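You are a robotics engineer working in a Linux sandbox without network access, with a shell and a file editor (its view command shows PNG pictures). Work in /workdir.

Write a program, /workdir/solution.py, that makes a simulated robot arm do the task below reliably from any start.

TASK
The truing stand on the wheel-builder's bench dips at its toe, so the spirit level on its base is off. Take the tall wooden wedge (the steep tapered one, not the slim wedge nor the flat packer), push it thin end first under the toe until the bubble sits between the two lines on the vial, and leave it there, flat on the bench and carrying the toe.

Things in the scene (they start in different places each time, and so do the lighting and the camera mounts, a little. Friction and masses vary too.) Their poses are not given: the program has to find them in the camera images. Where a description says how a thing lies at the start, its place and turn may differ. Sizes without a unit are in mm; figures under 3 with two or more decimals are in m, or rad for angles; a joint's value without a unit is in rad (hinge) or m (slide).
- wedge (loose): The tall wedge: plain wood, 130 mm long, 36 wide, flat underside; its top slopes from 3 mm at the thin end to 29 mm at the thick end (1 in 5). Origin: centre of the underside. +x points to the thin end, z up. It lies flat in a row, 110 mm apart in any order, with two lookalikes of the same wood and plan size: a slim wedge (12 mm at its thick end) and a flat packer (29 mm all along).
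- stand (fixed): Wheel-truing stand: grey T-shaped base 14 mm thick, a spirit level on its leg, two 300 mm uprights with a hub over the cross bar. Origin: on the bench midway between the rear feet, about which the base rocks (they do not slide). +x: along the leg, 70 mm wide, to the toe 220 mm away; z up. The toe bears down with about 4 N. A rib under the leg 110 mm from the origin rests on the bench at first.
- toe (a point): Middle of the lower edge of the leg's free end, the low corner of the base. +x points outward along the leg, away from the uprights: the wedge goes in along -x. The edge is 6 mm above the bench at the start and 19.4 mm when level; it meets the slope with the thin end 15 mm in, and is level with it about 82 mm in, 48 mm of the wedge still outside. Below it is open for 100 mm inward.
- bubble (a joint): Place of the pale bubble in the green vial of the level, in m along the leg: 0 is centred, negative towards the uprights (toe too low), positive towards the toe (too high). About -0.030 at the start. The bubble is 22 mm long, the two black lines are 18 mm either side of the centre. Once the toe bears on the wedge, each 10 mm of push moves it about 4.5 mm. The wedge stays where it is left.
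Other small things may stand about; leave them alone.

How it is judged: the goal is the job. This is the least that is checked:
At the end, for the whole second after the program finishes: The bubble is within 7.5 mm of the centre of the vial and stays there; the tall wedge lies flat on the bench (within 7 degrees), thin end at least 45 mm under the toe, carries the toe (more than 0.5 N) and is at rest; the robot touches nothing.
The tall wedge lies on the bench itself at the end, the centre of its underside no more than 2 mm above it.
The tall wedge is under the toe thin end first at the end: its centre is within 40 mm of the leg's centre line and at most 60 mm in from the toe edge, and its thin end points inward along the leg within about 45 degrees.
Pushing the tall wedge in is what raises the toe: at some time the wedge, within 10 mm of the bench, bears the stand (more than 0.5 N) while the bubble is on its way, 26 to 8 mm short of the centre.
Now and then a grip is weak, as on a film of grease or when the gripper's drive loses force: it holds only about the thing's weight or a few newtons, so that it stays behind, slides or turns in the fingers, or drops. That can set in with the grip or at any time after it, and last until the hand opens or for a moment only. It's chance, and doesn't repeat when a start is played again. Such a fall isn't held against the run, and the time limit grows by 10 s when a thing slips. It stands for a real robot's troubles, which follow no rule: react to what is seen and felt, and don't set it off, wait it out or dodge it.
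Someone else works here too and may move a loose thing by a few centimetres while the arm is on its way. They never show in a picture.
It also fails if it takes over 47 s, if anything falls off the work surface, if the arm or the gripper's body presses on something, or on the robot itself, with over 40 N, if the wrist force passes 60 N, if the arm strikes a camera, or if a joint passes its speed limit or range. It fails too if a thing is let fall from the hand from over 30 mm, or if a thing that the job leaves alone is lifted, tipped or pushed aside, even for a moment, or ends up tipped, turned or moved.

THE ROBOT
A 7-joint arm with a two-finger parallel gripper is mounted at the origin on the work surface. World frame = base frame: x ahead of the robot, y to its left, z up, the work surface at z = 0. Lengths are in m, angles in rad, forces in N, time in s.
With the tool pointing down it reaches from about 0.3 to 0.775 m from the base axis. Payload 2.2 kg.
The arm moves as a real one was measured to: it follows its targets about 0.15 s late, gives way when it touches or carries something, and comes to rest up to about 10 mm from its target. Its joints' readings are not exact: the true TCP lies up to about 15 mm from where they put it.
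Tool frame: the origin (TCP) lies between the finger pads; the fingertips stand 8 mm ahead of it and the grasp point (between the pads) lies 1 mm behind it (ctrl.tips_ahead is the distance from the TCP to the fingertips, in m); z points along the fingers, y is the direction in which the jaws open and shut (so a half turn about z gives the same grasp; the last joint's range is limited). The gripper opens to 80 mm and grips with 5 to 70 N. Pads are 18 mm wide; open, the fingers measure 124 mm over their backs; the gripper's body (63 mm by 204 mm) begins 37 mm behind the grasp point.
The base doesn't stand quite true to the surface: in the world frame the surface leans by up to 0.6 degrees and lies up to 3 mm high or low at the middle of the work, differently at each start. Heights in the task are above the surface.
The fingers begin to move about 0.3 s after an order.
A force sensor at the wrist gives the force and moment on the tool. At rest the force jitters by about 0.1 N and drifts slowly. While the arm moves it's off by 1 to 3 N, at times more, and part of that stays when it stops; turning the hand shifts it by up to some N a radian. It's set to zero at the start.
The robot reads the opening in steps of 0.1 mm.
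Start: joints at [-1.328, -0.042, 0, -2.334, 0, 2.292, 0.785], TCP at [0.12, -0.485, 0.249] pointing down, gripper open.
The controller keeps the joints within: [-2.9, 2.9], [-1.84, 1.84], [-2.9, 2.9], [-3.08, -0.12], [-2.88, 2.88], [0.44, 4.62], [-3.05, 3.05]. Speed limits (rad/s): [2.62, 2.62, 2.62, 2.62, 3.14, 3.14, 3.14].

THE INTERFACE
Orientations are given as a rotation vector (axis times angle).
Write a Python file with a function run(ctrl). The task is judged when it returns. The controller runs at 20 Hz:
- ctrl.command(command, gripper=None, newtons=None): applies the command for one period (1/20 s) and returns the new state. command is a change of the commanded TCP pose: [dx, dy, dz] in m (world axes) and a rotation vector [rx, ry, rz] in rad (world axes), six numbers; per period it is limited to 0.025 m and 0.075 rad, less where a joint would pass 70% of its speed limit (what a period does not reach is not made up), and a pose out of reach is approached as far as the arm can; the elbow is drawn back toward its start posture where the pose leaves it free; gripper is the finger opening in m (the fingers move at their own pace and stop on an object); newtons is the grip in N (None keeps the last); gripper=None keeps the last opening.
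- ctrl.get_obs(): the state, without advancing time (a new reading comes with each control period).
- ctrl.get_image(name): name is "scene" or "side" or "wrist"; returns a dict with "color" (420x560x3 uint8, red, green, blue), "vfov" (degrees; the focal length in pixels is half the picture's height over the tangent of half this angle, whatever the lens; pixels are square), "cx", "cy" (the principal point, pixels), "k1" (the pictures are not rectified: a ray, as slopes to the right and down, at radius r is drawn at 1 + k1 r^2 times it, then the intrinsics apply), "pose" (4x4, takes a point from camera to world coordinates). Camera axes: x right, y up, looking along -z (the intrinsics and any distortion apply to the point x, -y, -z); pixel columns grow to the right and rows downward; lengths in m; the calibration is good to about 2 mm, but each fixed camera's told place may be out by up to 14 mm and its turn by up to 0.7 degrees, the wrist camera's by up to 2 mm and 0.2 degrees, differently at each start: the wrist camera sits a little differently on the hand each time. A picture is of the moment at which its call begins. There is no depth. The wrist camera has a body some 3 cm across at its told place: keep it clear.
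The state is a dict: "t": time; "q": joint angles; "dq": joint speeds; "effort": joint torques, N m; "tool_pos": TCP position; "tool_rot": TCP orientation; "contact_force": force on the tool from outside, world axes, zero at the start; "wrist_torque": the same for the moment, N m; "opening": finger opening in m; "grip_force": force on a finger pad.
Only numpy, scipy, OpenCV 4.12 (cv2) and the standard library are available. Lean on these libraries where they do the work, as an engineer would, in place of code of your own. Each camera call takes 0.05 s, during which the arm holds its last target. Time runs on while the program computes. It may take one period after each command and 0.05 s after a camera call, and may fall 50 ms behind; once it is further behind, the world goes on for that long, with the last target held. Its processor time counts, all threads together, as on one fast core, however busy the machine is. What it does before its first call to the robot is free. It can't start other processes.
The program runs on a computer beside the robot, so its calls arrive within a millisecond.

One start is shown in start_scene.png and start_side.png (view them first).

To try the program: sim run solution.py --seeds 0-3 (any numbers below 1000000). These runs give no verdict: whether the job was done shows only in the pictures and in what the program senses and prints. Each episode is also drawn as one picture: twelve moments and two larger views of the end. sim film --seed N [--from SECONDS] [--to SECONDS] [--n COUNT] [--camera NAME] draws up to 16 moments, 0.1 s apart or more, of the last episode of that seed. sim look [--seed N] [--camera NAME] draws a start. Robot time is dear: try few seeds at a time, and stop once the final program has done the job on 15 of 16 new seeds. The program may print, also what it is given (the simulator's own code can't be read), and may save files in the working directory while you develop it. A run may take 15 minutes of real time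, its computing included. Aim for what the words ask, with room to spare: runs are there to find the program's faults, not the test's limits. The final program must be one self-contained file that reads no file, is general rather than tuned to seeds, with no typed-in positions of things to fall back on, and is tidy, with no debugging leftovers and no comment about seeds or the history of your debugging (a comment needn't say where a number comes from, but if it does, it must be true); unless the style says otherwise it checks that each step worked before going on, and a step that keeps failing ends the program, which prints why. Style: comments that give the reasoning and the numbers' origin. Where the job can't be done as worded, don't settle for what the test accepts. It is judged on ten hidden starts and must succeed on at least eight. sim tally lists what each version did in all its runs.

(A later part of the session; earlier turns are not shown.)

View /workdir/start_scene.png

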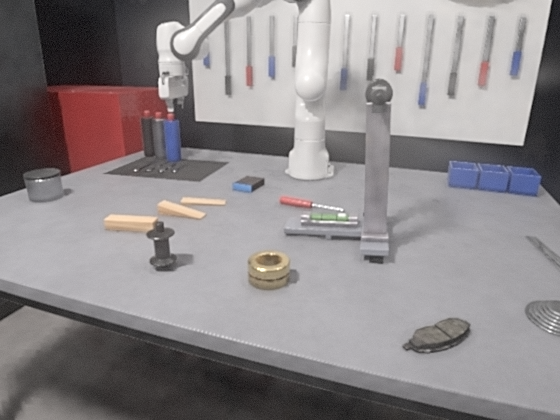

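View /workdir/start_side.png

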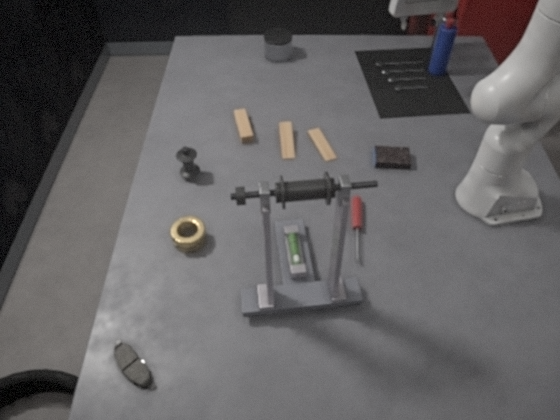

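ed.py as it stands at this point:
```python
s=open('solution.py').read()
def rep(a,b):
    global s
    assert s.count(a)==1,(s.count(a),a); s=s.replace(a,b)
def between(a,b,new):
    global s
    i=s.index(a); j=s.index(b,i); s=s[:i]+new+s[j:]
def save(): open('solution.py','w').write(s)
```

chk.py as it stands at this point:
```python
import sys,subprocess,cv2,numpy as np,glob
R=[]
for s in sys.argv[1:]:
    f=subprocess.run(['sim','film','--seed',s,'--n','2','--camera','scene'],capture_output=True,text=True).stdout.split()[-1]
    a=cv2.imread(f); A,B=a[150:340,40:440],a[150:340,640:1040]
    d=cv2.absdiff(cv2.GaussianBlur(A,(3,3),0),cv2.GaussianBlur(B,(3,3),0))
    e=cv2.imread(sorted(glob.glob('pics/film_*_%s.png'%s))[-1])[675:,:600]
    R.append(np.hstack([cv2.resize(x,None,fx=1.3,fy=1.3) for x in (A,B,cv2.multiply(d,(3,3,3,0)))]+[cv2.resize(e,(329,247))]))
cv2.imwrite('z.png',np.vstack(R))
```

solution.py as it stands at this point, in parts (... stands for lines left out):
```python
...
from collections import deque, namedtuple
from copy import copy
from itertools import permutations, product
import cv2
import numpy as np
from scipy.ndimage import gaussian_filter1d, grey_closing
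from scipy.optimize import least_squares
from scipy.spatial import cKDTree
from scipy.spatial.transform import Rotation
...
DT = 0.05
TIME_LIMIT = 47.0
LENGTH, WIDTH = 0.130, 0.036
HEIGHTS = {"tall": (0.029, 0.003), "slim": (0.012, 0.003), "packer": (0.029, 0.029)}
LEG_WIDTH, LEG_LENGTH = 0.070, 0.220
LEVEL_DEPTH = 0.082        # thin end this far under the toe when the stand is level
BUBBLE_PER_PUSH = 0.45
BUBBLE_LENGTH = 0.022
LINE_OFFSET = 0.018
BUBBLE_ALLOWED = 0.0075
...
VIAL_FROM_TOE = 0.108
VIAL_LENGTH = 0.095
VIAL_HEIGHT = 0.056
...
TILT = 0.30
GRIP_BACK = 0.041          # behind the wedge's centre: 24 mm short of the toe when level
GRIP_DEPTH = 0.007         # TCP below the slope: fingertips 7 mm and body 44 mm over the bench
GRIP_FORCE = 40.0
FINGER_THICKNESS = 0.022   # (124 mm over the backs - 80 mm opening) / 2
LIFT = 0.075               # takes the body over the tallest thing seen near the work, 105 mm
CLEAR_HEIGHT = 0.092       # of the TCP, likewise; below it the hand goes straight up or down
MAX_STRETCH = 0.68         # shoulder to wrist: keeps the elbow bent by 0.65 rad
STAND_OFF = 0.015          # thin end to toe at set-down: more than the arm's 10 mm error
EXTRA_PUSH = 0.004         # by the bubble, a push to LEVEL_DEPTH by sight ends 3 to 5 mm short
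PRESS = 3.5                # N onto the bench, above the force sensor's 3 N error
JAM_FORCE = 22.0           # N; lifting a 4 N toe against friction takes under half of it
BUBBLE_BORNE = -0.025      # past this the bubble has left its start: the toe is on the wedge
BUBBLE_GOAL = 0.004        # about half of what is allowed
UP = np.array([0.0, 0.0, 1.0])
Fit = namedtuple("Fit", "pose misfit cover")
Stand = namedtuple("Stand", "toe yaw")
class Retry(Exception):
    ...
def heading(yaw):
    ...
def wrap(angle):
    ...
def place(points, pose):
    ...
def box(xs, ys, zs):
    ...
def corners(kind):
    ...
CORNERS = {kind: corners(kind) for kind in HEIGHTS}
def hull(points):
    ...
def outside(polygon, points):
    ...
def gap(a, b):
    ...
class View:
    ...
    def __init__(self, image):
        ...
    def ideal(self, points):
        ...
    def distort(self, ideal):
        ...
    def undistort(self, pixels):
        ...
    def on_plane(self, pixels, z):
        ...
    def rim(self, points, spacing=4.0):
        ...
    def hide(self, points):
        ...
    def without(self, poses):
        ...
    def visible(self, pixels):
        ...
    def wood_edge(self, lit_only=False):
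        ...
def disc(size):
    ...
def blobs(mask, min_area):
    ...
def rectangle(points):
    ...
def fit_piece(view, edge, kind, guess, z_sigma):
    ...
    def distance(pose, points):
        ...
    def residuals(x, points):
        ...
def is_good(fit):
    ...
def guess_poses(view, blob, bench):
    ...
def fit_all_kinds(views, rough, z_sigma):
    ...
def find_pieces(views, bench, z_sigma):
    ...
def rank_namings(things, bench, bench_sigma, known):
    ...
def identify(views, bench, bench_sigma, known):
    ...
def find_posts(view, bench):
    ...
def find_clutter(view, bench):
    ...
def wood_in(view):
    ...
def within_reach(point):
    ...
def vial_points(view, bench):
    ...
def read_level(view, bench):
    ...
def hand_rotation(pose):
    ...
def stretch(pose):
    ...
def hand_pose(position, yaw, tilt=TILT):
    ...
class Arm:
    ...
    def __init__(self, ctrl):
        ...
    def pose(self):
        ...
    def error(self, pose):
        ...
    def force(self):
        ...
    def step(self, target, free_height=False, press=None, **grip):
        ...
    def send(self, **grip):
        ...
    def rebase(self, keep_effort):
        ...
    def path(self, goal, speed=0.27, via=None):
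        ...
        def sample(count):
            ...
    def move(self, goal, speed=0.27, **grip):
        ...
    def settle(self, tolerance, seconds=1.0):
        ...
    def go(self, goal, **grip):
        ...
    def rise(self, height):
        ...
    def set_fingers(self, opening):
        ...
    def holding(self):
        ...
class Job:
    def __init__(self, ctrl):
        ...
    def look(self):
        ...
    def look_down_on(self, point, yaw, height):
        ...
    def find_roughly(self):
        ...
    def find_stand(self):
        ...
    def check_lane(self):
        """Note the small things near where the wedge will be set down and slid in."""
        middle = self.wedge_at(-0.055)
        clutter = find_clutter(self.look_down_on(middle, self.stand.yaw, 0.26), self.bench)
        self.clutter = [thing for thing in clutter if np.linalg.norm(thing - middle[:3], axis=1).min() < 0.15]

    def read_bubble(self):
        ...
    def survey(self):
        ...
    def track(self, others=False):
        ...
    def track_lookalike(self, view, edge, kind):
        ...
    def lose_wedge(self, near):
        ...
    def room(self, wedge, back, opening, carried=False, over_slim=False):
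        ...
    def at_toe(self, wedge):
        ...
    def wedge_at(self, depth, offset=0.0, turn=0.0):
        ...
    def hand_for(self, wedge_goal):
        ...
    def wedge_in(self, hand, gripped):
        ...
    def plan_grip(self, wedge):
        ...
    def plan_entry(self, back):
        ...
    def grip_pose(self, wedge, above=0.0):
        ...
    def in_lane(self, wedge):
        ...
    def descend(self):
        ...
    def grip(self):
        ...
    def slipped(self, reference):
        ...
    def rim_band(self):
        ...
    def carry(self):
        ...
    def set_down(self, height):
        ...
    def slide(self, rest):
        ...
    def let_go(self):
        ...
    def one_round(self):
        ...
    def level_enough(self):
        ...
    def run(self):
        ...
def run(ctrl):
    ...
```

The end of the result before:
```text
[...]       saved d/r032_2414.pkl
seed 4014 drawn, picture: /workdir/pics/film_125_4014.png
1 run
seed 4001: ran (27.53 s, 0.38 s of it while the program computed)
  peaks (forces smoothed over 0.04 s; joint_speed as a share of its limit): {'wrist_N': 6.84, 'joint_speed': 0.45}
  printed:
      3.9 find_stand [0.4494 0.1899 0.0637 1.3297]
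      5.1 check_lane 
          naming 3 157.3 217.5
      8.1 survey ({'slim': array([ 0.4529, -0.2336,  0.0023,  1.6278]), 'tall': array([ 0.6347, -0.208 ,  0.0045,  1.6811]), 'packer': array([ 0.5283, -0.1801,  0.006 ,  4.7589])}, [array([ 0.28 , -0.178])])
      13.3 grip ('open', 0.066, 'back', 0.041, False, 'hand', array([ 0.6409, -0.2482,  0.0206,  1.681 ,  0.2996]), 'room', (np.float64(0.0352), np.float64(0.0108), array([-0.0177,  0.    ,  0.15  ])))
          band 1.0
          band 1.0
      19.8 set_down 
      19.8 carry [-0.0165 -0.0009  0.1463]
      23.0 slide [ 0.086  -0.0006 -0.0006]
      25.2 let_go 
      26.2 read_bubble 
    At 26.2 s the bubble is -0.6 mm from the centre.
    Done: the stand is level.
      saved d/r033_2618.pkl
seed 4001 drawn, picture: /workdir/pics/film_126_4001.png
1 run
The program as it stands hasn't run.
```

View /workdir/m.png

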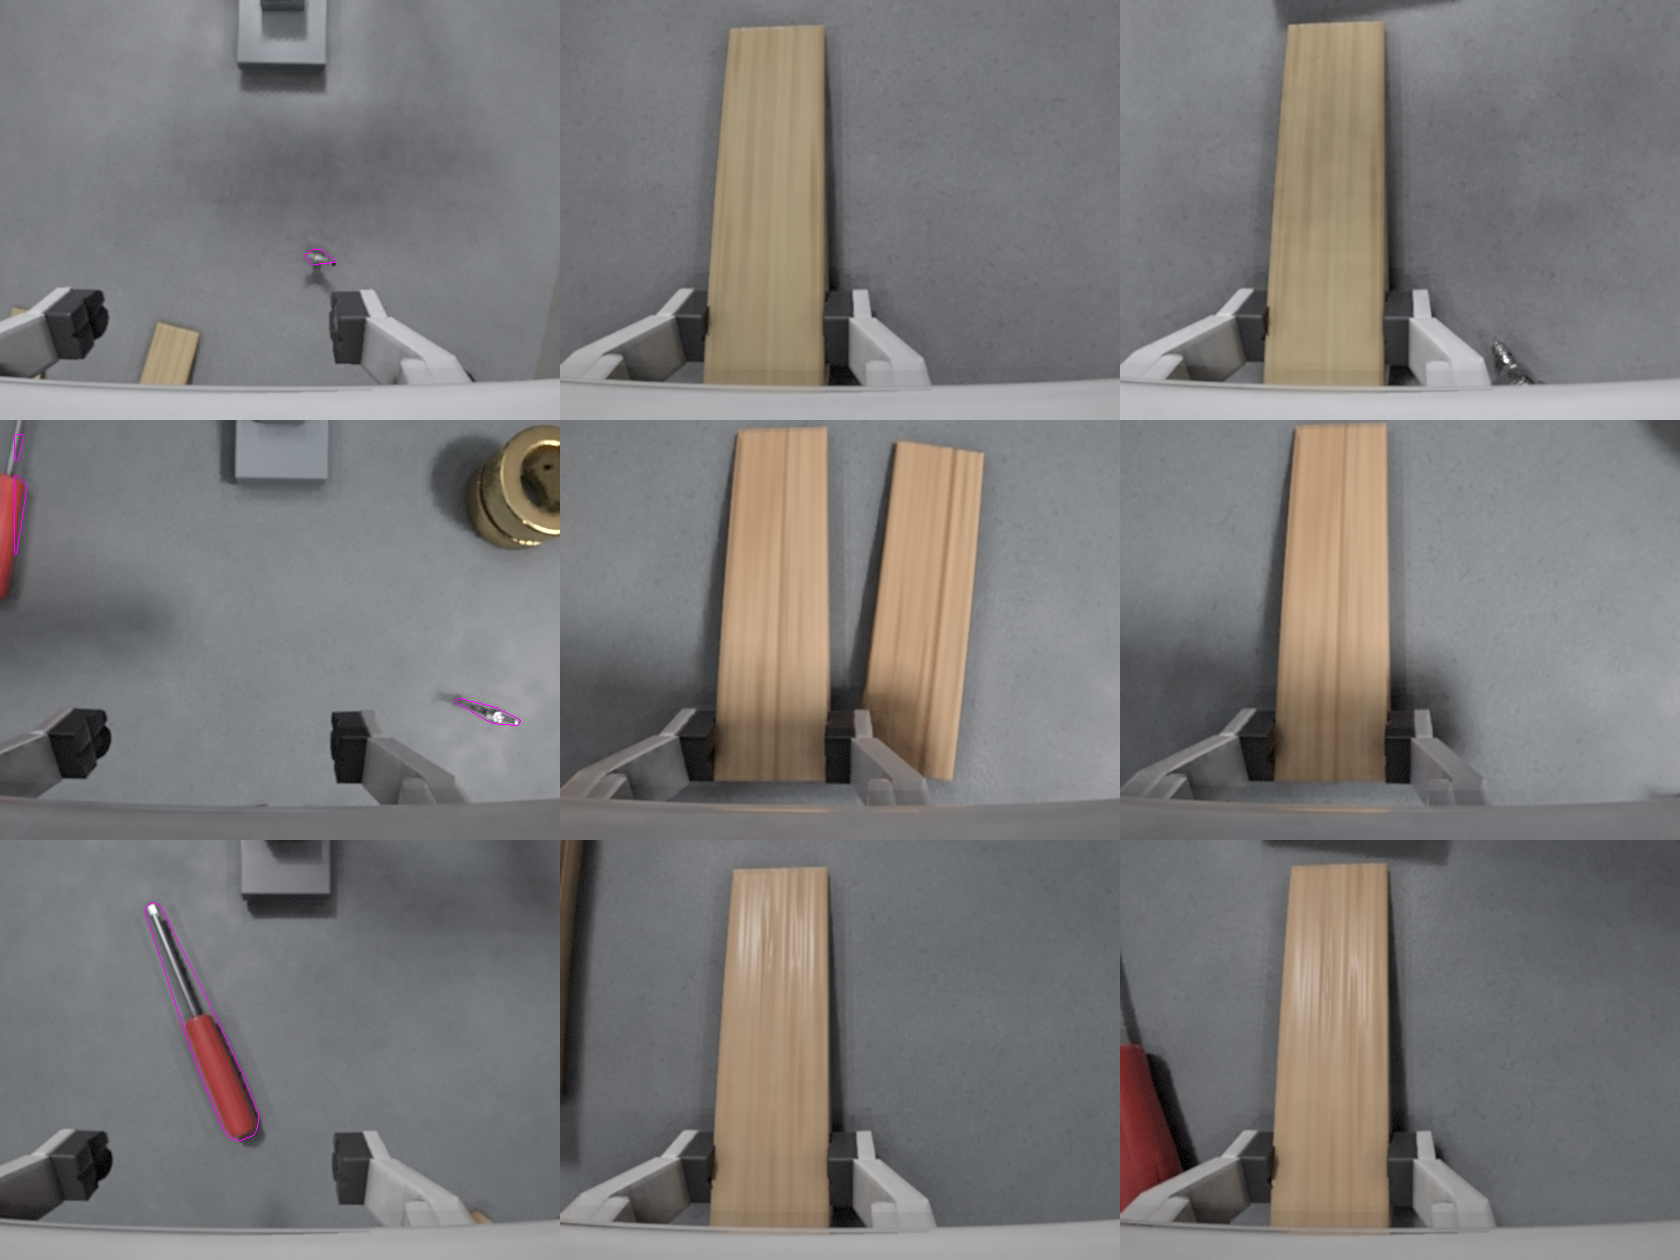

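```bash
cd /workdir && sim tally | tail -2; python3 - <<'E'
from ed import *
rep('''        middle = self.wedge_at(-0.055)
''','''        middle = self.wedge_at(-0.075)          # far enough back that the fingers hide none of it
''')
save()
E
awk 'length>120' solution.py; md5sum solution.py; sim run solution.py --seeds 5000-5007 | grep -v drawn; sim tally | tail -1; python3 chk.py 5000 5001 5002 5003 5004 5005 5006 5007
```

View /workdir/z.png

```text
version 26, dbg.py: 3 runs, on seeds 4001,4014-4015; peak wrist force 9 N, highest fall 0 mm, largest shift of a thing to be left alone 0 mm
The program as it stands hasn't run.
7aaca50ddbb409ef5e73888b7d1f54d0  solution.py
seed 5000: ran (26.56 s, 0.26 s of it while the program computed)
  peaks (forces smoothed over 0.04 s; joint_speed as a share of its limit): {'wrist_N': 6.77, 'joint_speed': 0.48}; upsets: ['wedge was moved 32 mm at 2.2 s']
  printed:
    At 25.2 s the bubble is -0.4 mm from the centre.
    Done: the stand is level.
seed 5001: ran (26.06 s, 0.26 s of it while the program computed)
  peaks (forces smoothed over 0.04 s; joint_speed as a share of its limit): {'wrist_N': 11.32, 'joint_speed': 0.45}
  printed:
    At 24.7 s the bubble is +0.4 mm from the centre.
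    Done: the stand is level.
seed 5002: ran (26.62 s, 0.27 s of it while the program computed)
  peaks (forces smoothed over 0.04 s; joint_speed as a share of its limit): {'wrist_N': 8.49, 'joint_speed': 0.48}; upsets: ['wedge was moved 31 mm at 4.3 s']
  printed:
    At 25.3 s the bubble is -1.1 mm from the centre.
    Done: the stand is level.
seed 5003: ran (25.54 s, 0.24 s of it while the program computed)
  peaks (forces smoothed over 0.04 s; joint_speed as a share of its limit): {'wrist_N': 6.74, 'joint_speed': 0.47}; upsets: ['wedge was moved 25 mm at 4.5 s']
  printed:
    At 24.2 s the bubble is +0.2 mm from the centre.
    Done: the stand is level.
seed 5004: ran (25.9 s, 0.25 s of it while the program computed)
  peaks (forces smoothed over 0.04 s; joint_speed as a share of its limit): {'wrist_N': 8.56, 'joint_speed': 0.38}
  printed:
    At 24.6 s the bubble is +0.2 mm from the centre.
    Done: the stand is level.
seed 5005: ran (26.56 s, 0.26 s of it while the program computed)
  peaks (forces smoothed over 0.04 s; joint_speed as a share of its limit): {'wrist_N': 10.57, 'joint_speed': 0.46}
  printed:
    At 25.2 s the bubble is +0.5 mm from the centre.
    Done: the stand is level.
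seed 5006: ran (26.39 s, 0.64 s of it while the program computed)
  peaks (forces smoothed over 0.04 s; joint_speed as a share of its limit): {'wrist_N': 7.94, 'joint_speed': 0.41}
  printed:
    At 25.0 s the bubble is +1.1 mm from the centre.
    Done: the stand is level.
seed 5007: ran (27.02 s, 0.52 s of it while the program computed)
  peaks (forces smoothed over 0.04 s; joint_speed as a share of its limit): {'wrist_N': 8.68, 'joint_speed': 0.46}
  printed:
    At 25.7 s the bubble is +0.5 mm from the centre.
    Done: the stand is level.
8 run
version 27, solution.py as it stands: 8 runs, on seeds 5000-5007; peak wrist force 11 N, highest fall 0 mm, largest shift of a thing to be left alone 1 mm
```

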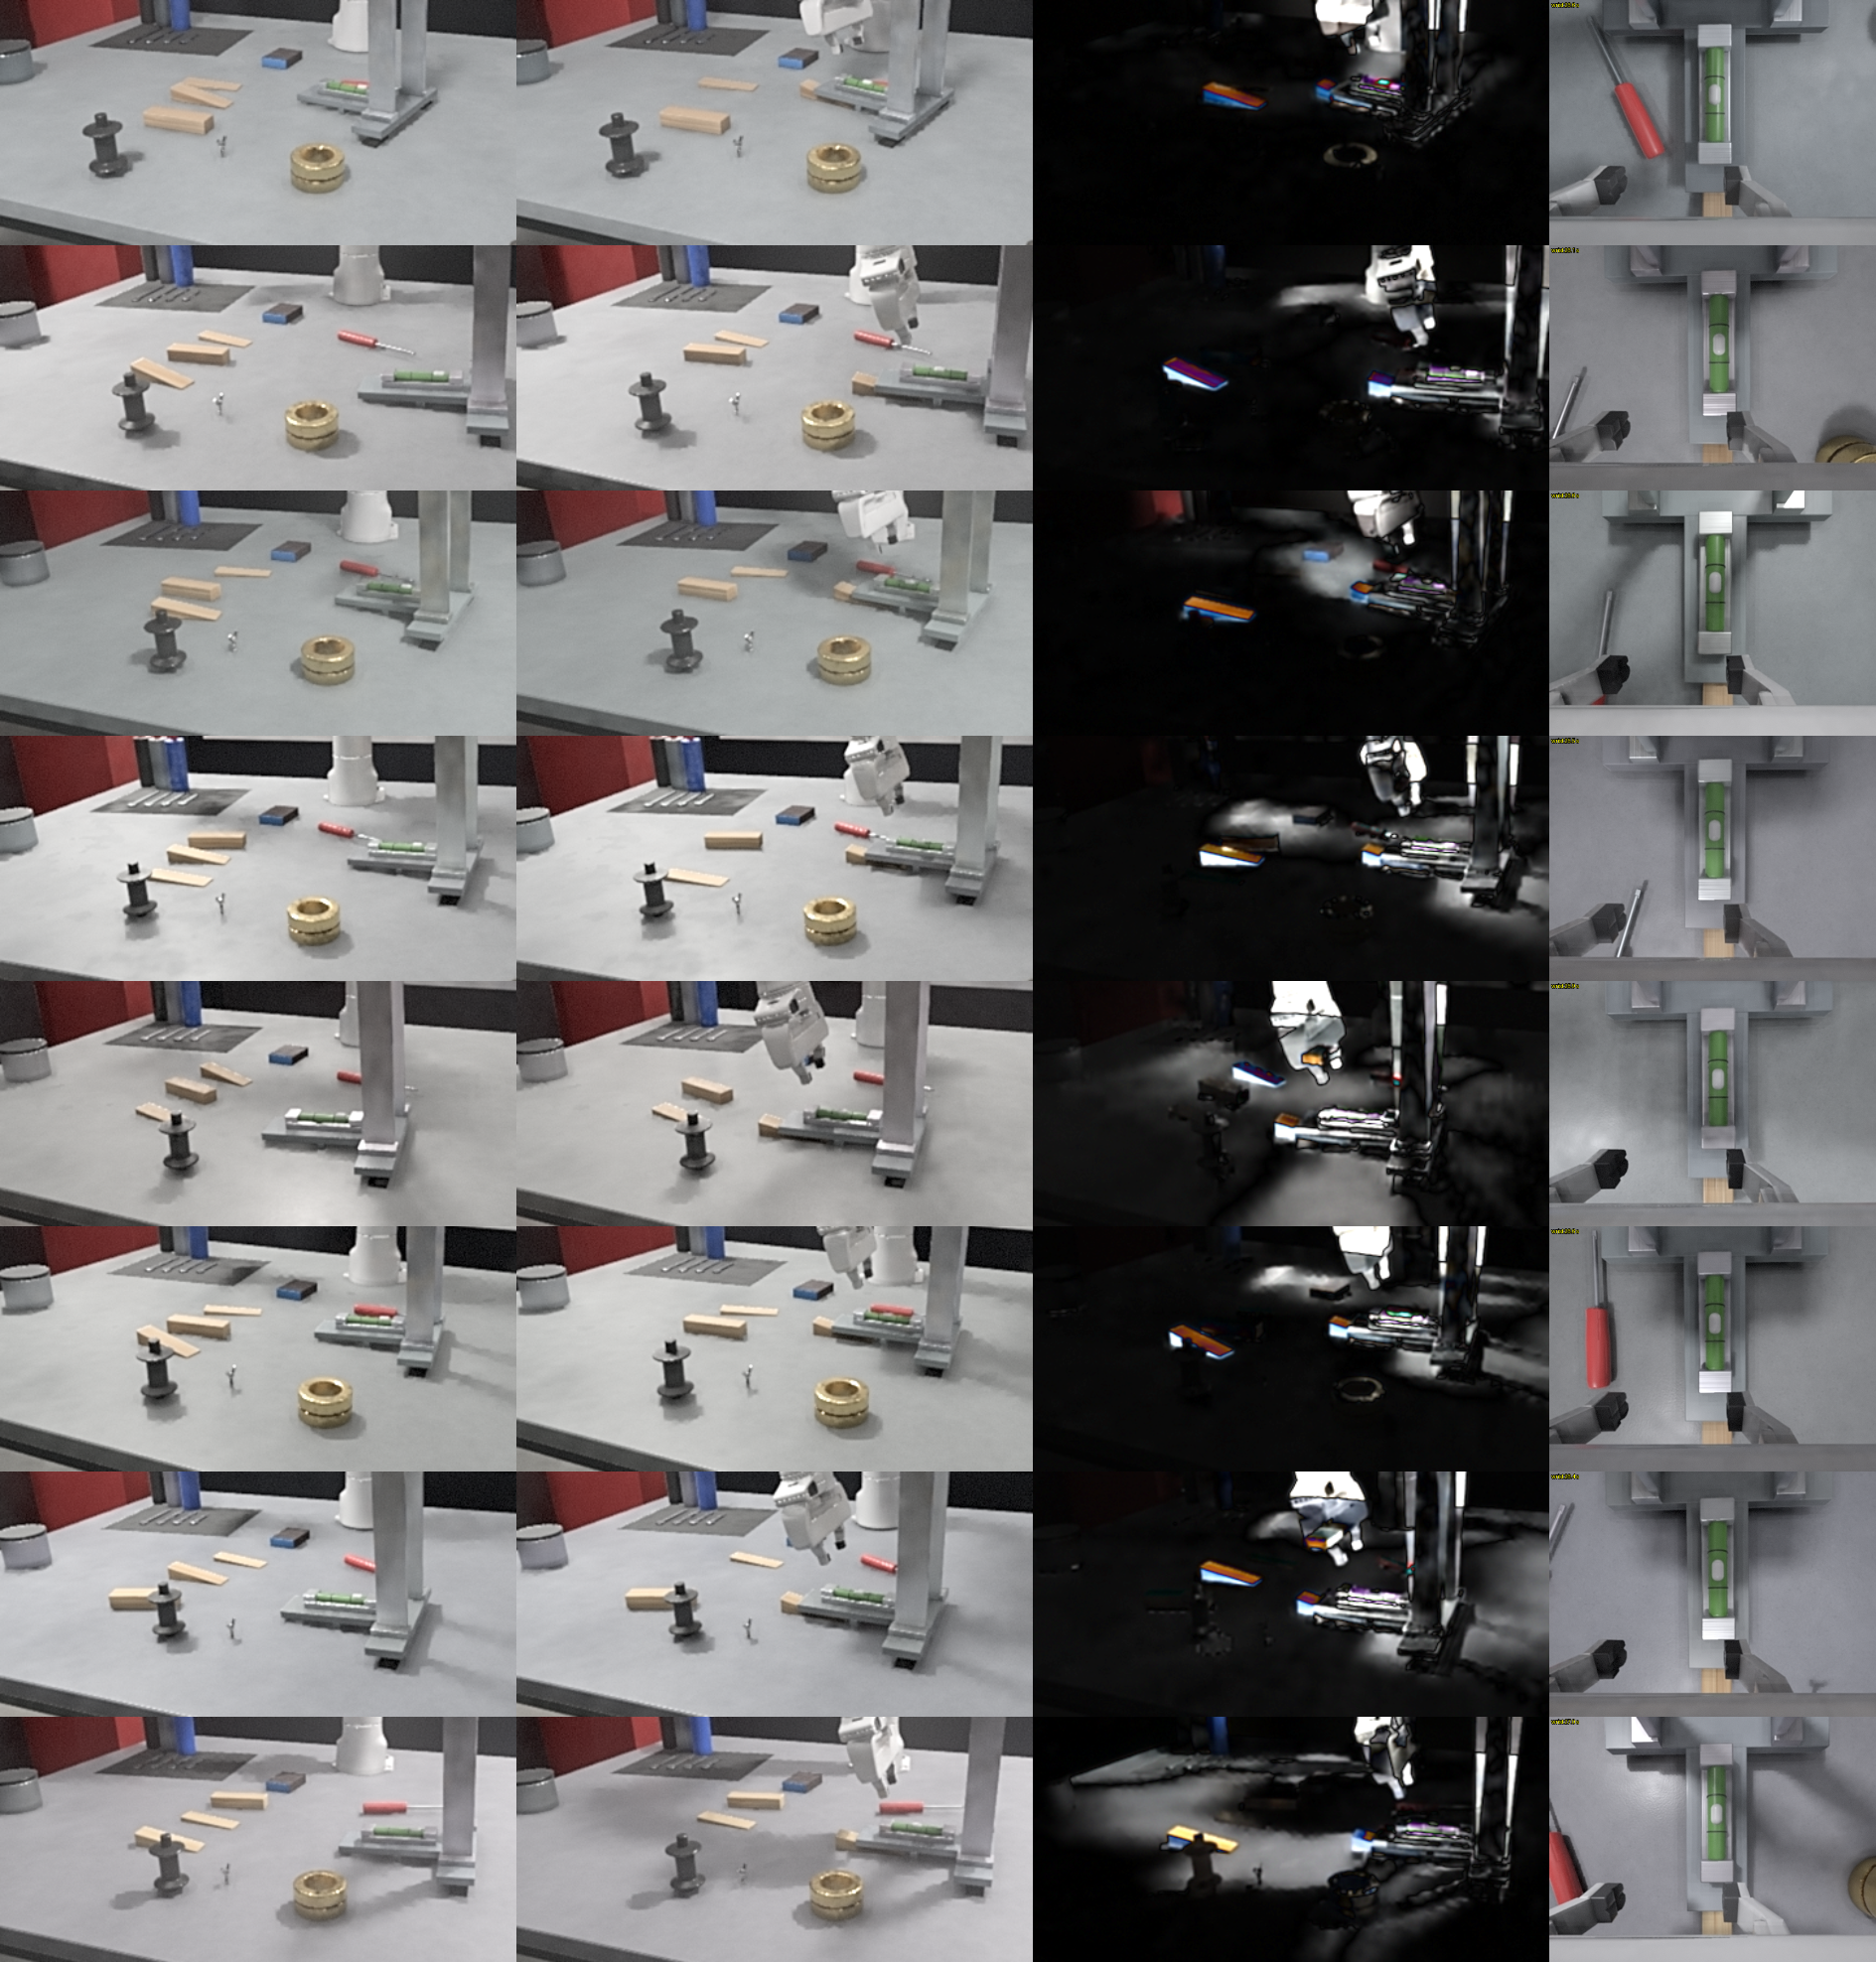

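```bash
cd /workdir && cat > wf.py <<'E'
import subprocess,cv2,numpy as np,sys
R=[]
for s in sys.argv[1:]:
    f=subprocess.run(f'sim film --seed {s} --from 9.5 --to 23.25 --n 12 --camera wrist'.split(),capture_output=True,text=True).stdout.split()[-1]
    a=cv2.imread(f); T=[a[i//4*225:i//4*225+225,i%4*300:i%4*300+300] for i in (0,1,2,4,5,6,7)]; r=np.hstack(T); cv2.putText(r,str(s),(5,45),0,.7,(0,255,255),2); R.append(r)
cv2.imwrite('z.png',np.vstack(R))
E
python3 wf.py 5000 5001 5002 5003 5004 5005 5006 5007
```

View /workdir/z.png

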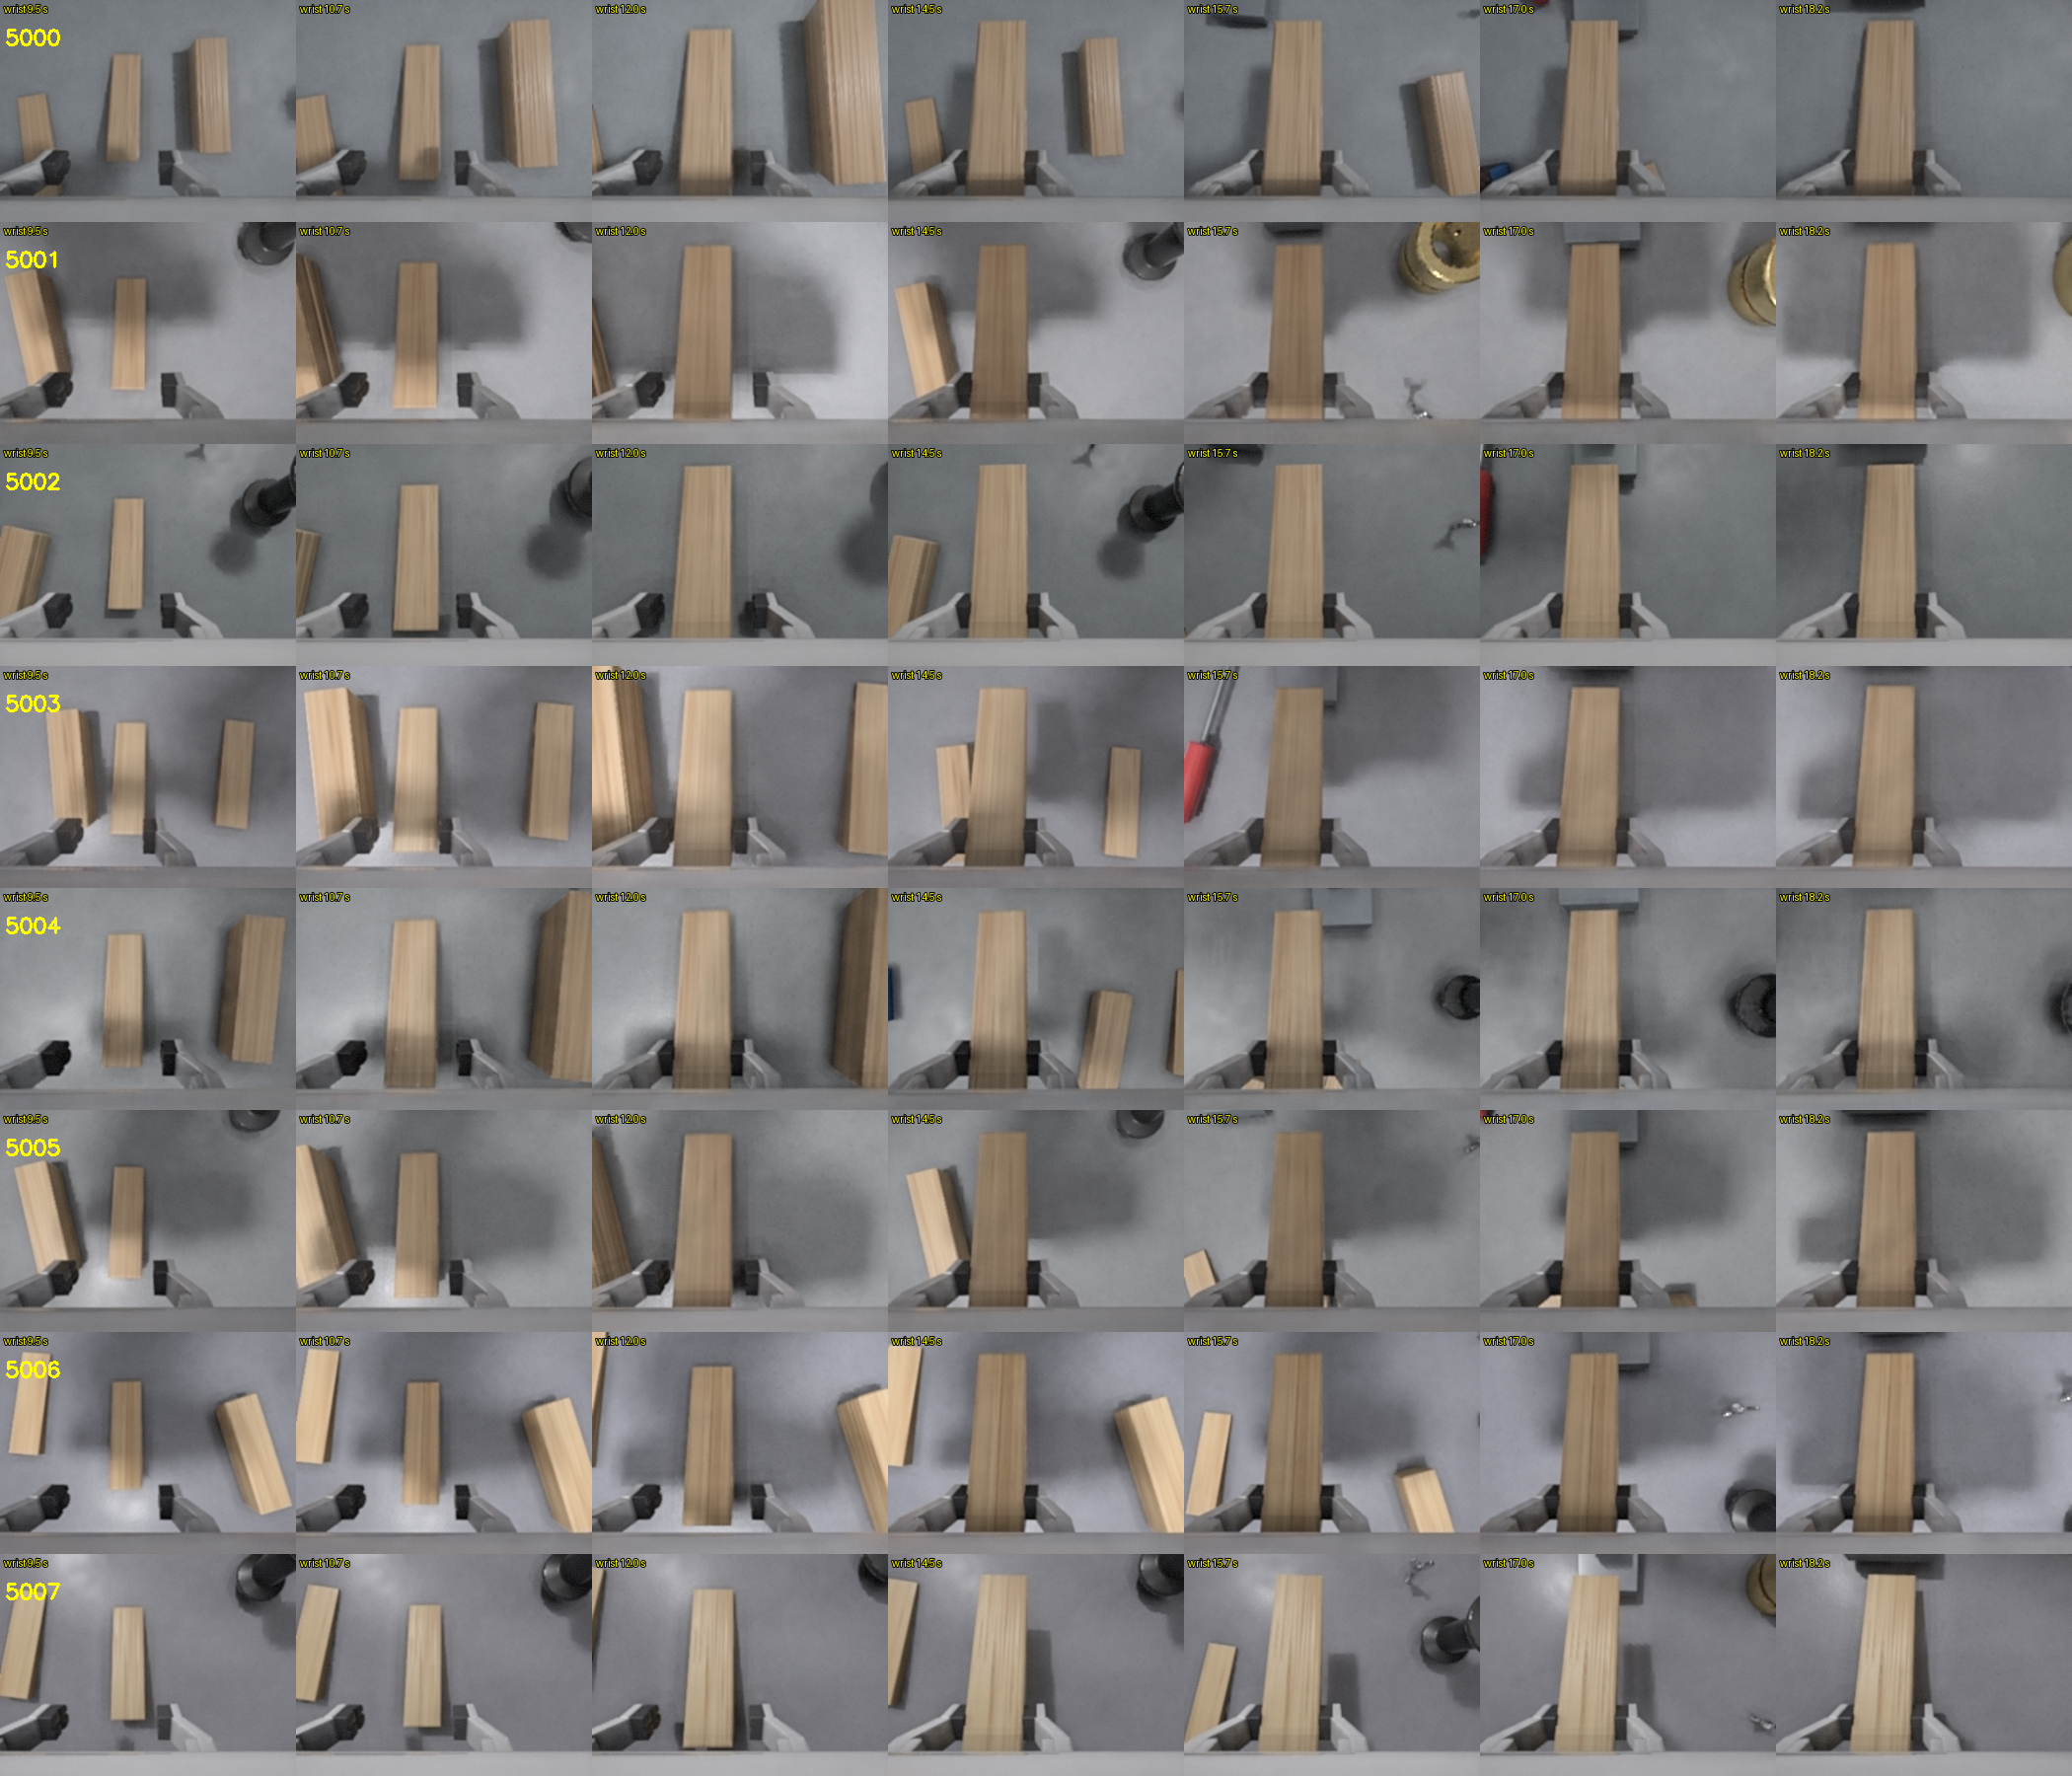

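```bash
cd /workdir && sim run solution.py --seeds 5008-5015 | grep -v drawn; sim tally | tail -1; python3 chk.py 5008 5009 5010 5011 5012 5013 5014 5015
```

View /workdir/z.png

```text
seed 5008: ran (26.49 s, 0.29 s of it while the program computed)
  peaks (forces smoothed over 0.04 s; joint_speed as a share of its limit): {'wrist_N': 10.78, 'joint_speed': 0.46}
  printed:
    At 25.1 s the bubble is +1.2 mm from the centre.
    Done: the stand is level.
seed 5009: ran (25.69 s, 0.29 s of it while the program computed)
  peaks (forces smoothed over 0.04 s; joint_speed as a share of its limit): {'wrist_N': 5.33, 'joint_speed': 0.41}; upsets: ['wedge was moved 29 mm at 1.5 s']
  printed:
    At 24.3 s the bubble is +0.8 mm from the centre.
    Done: the stand is level.
seed 5010: ran (24.38 s, 0.33 s of it while the program computed)
  peaks (forces smoothed over 0.04 s; joint_speed as a share of its limit): {'wrist_N': 7.48, 'joint_speed': 0.45}; upsets: ['wedge was moved 34 mm at 2.0 s']
  printed:
    At 23.0 s the bubble is -0.2 mm from the centre.
    Done: the stand is level.
seed 5011: ran (27.08 s, 0.28 s of it while the program computed)
  peaks (forces smoothed over 0.04 s; joint_speed as a share of its limit): {'wrist_N': 5.56, 'joint_speed': 0.45}
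  printed:
    At 25.7 s the bubble is +0.5 mm from the centre.
    Done: the stand is level.
seed 5012: ran (25.95 s, 0.25 s of it while the program computed)
  peaks (forces smoothed over 0.04 s; joint_speed as a share of its limit): {'wrist_N': 7.88, 'joint_speed': 0.4}
  printed:
    At 24.6 s the bubble is +0.6 mm from the centre.
    Done: the stand is level.
seed 5013: ran (24.81 s, 0.26 s of it while the program computed)
  peaks (forces smoothed over 0.04 s; joint_speed as a share of its limit): {'wrist_N': 6.07, 'joint_speed': 0.45}; upsets: ['wedge was moved 25 mm at 4.2 s']
  printed:
    At 23.5 s the bubble is +0.9 mm from the centre.
    Done: the stand is level.
seed 5014: ran (25.45 s, 0.25 s of it while the program computed)
  peaks (forces smoothed over 0.04 s; joint_speed as a share of its limit): {'wrist_N': 9.63, 'joint_speed': 0.42}
  printed:
    At 24.1 s the bubble is -1.6 mm from the centre.
    Done: the stand is level.
seed 5015: ran (13.73 s, 0.28 s of it while the program computed)
  peaks (forces smoothed over 0.04 s; joint_speed as a share of its limit): {'wrist_N': 3.89, 'joint_speed': 0.44}; upsets: ['wedge was moved 31 mm at 1.9 s']
  printed:
    At 8.6 s there is no room for the hand without pushing something aside.
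    At 9.4 s there is no room for the hand without pushing something aside.
    At 10.2 s there is no room for the hand without pushing something aside.
    At 10.9 s there is no room for the hand without pushing something aside.
    At 11.7 s there is no room for the hand without pushing something aside.
    At 12.4 s there is no room for the hand without pushing something aside.
    Giving up: there is no room for the hand without pushing something aside.
8 run
version 27, solution.py as it stands: 16 runs, on seeds 5000-5015; peak wrist force 11 N, highest fall 0 mm, largest shift of a thing to be left alone 1 mm
```

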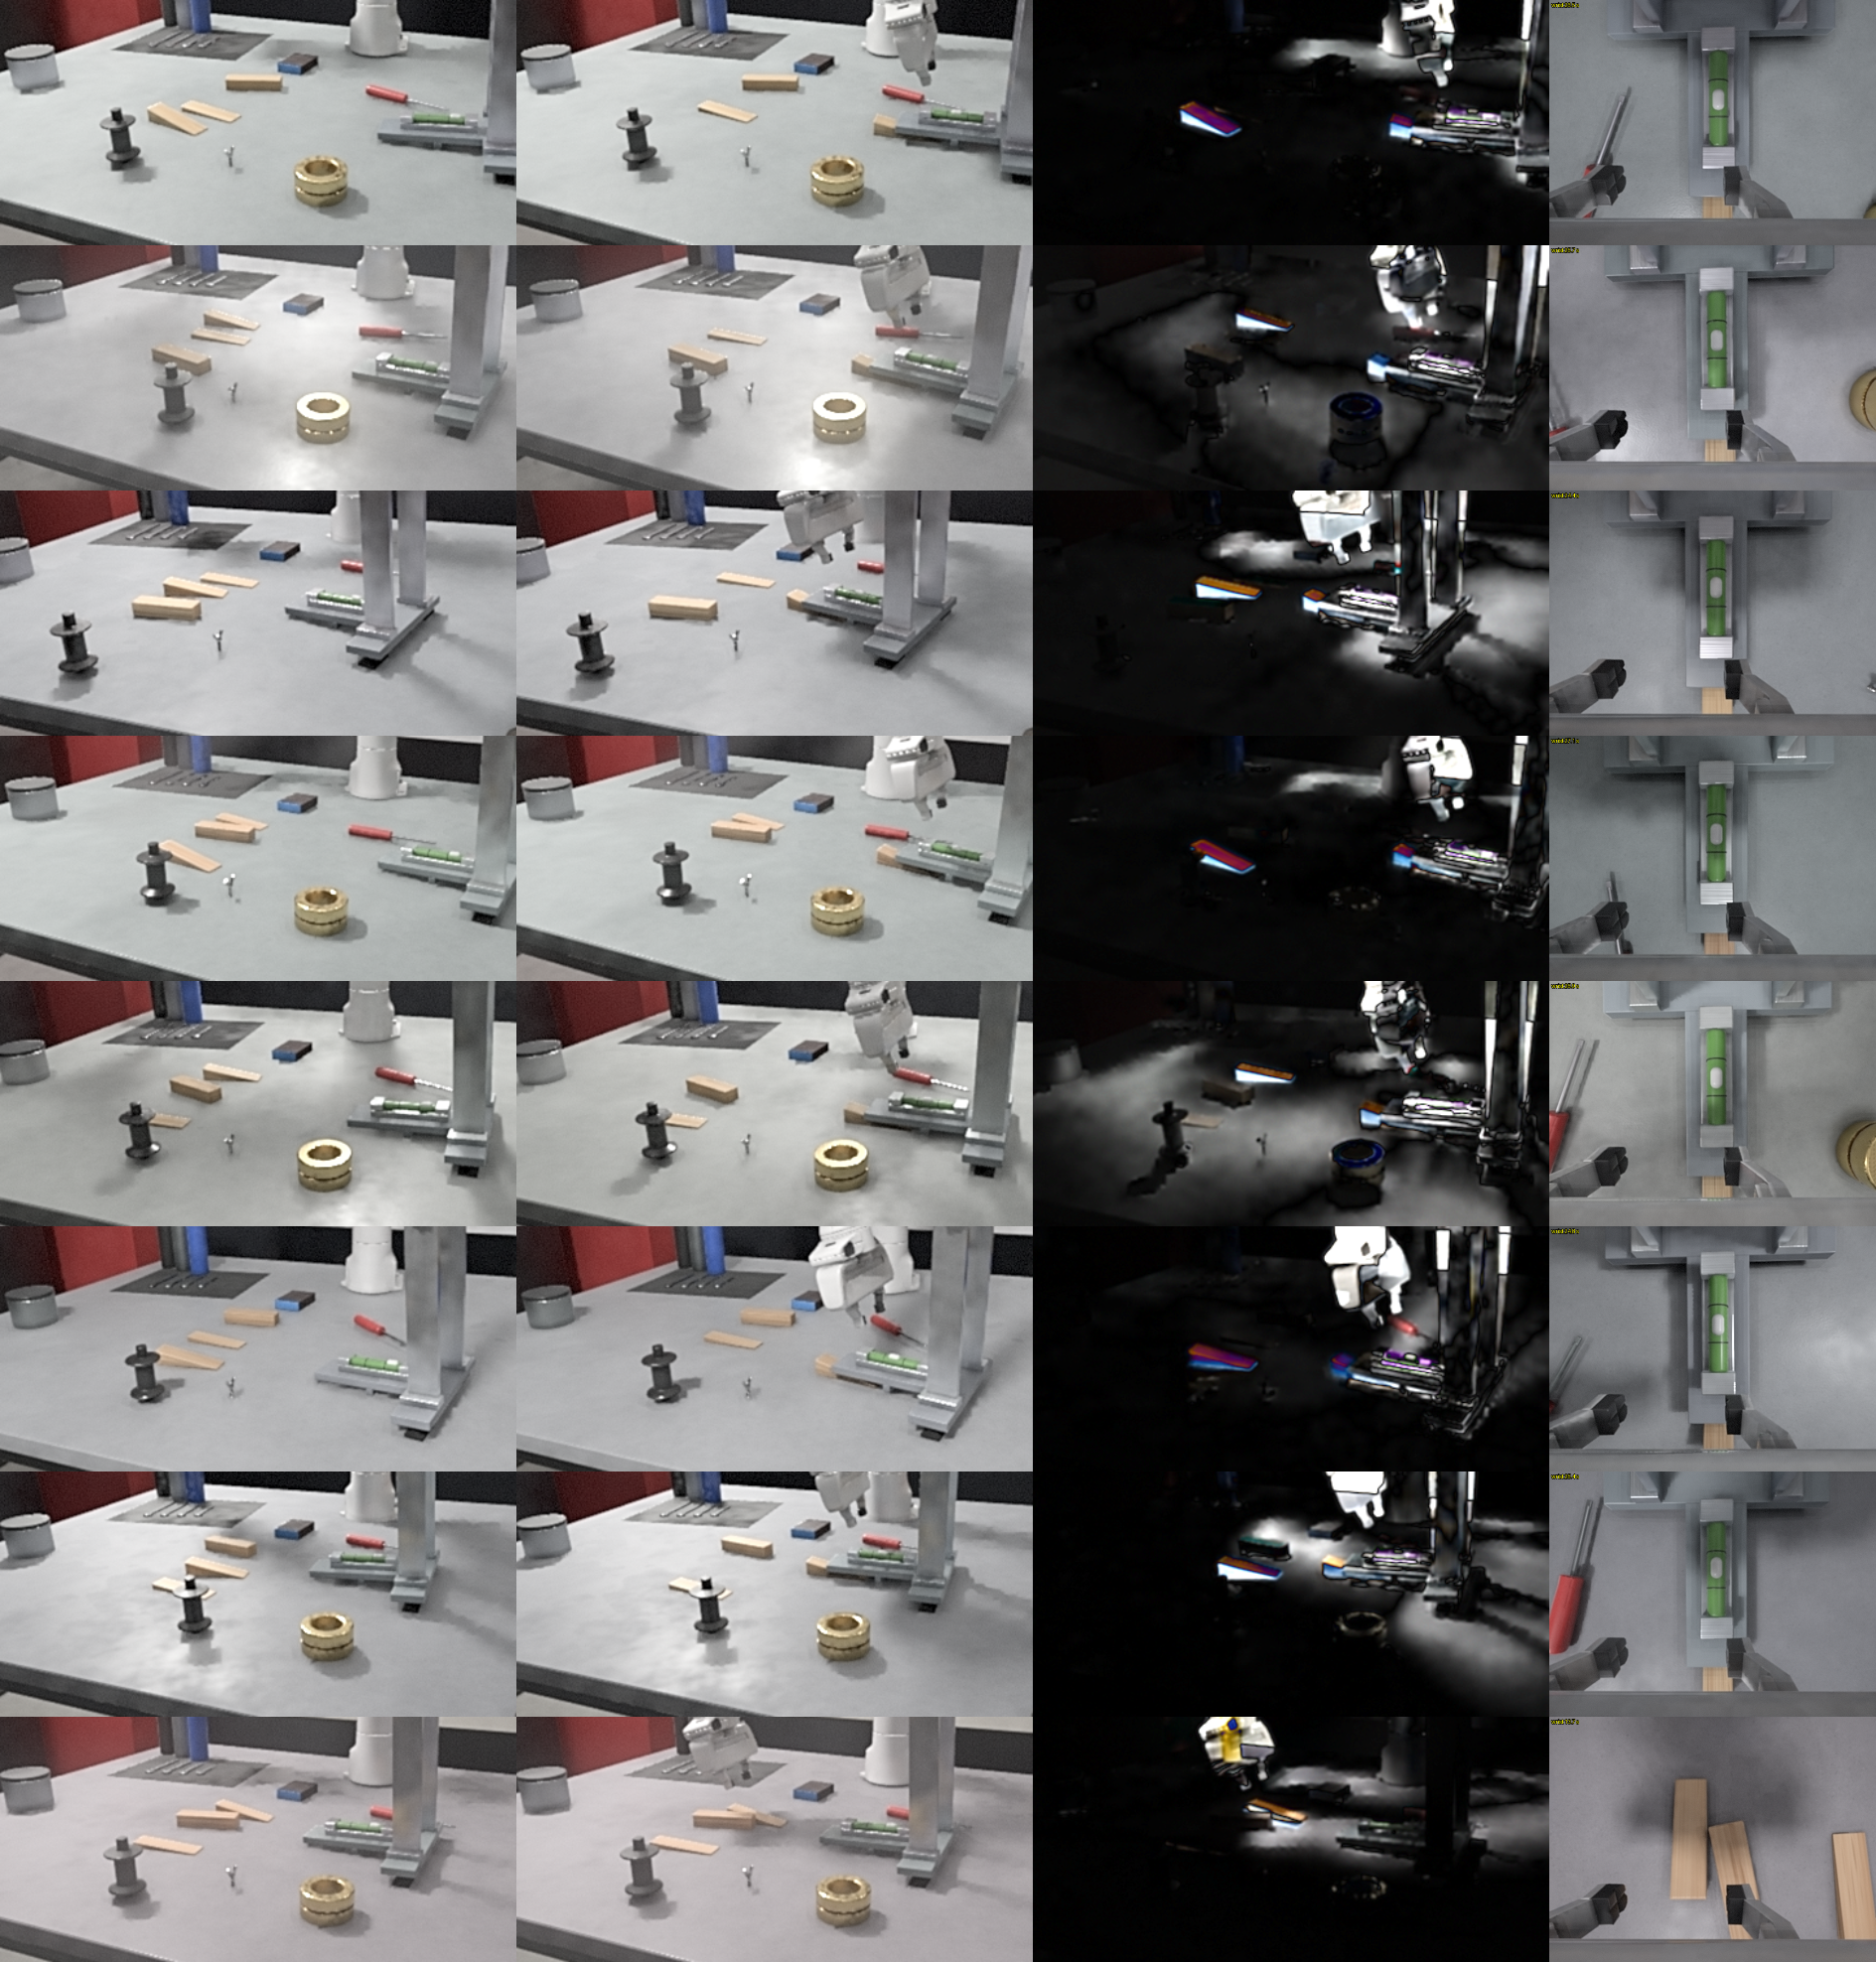

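```bash
cd /workdir && md5sum solution.py; wc -l solution.py; grep -n -i "seed\|debug\|pickle\|open(\|TODO" solution.py; grep -n "^import\|^from\|print(" solution.py; sim tally | tail -1
```

```text
7aaca50ddbb409ef5e73888b7d1f54d0  solution.py
1028 solution.py
13:from collections import deque, namedtuple
14:from copy import copy
15:from itertools import permutations, product
17:import cv2
18:import numpy as np
19:from scipy.ndimage import gaussian_filter1d, grey_closing
20:from scipy.optimize import least_squares
21:from scipy.spatial import cKDTree
22:from scipy.spatial.transform import Rotation
1020:            print(f"At {self.arm.obs['t']:.1f} s {state}.")
1022:                print("Done: the stand is level.")
1024:        print(f"Giving up: {state}.")
version 27, solution.py as it stands: 16 runs, on seeds 5000-5015; peak wrist force 11 N, highest fall 0 mm, largest shift of a thing to be left alone 1 mm
```

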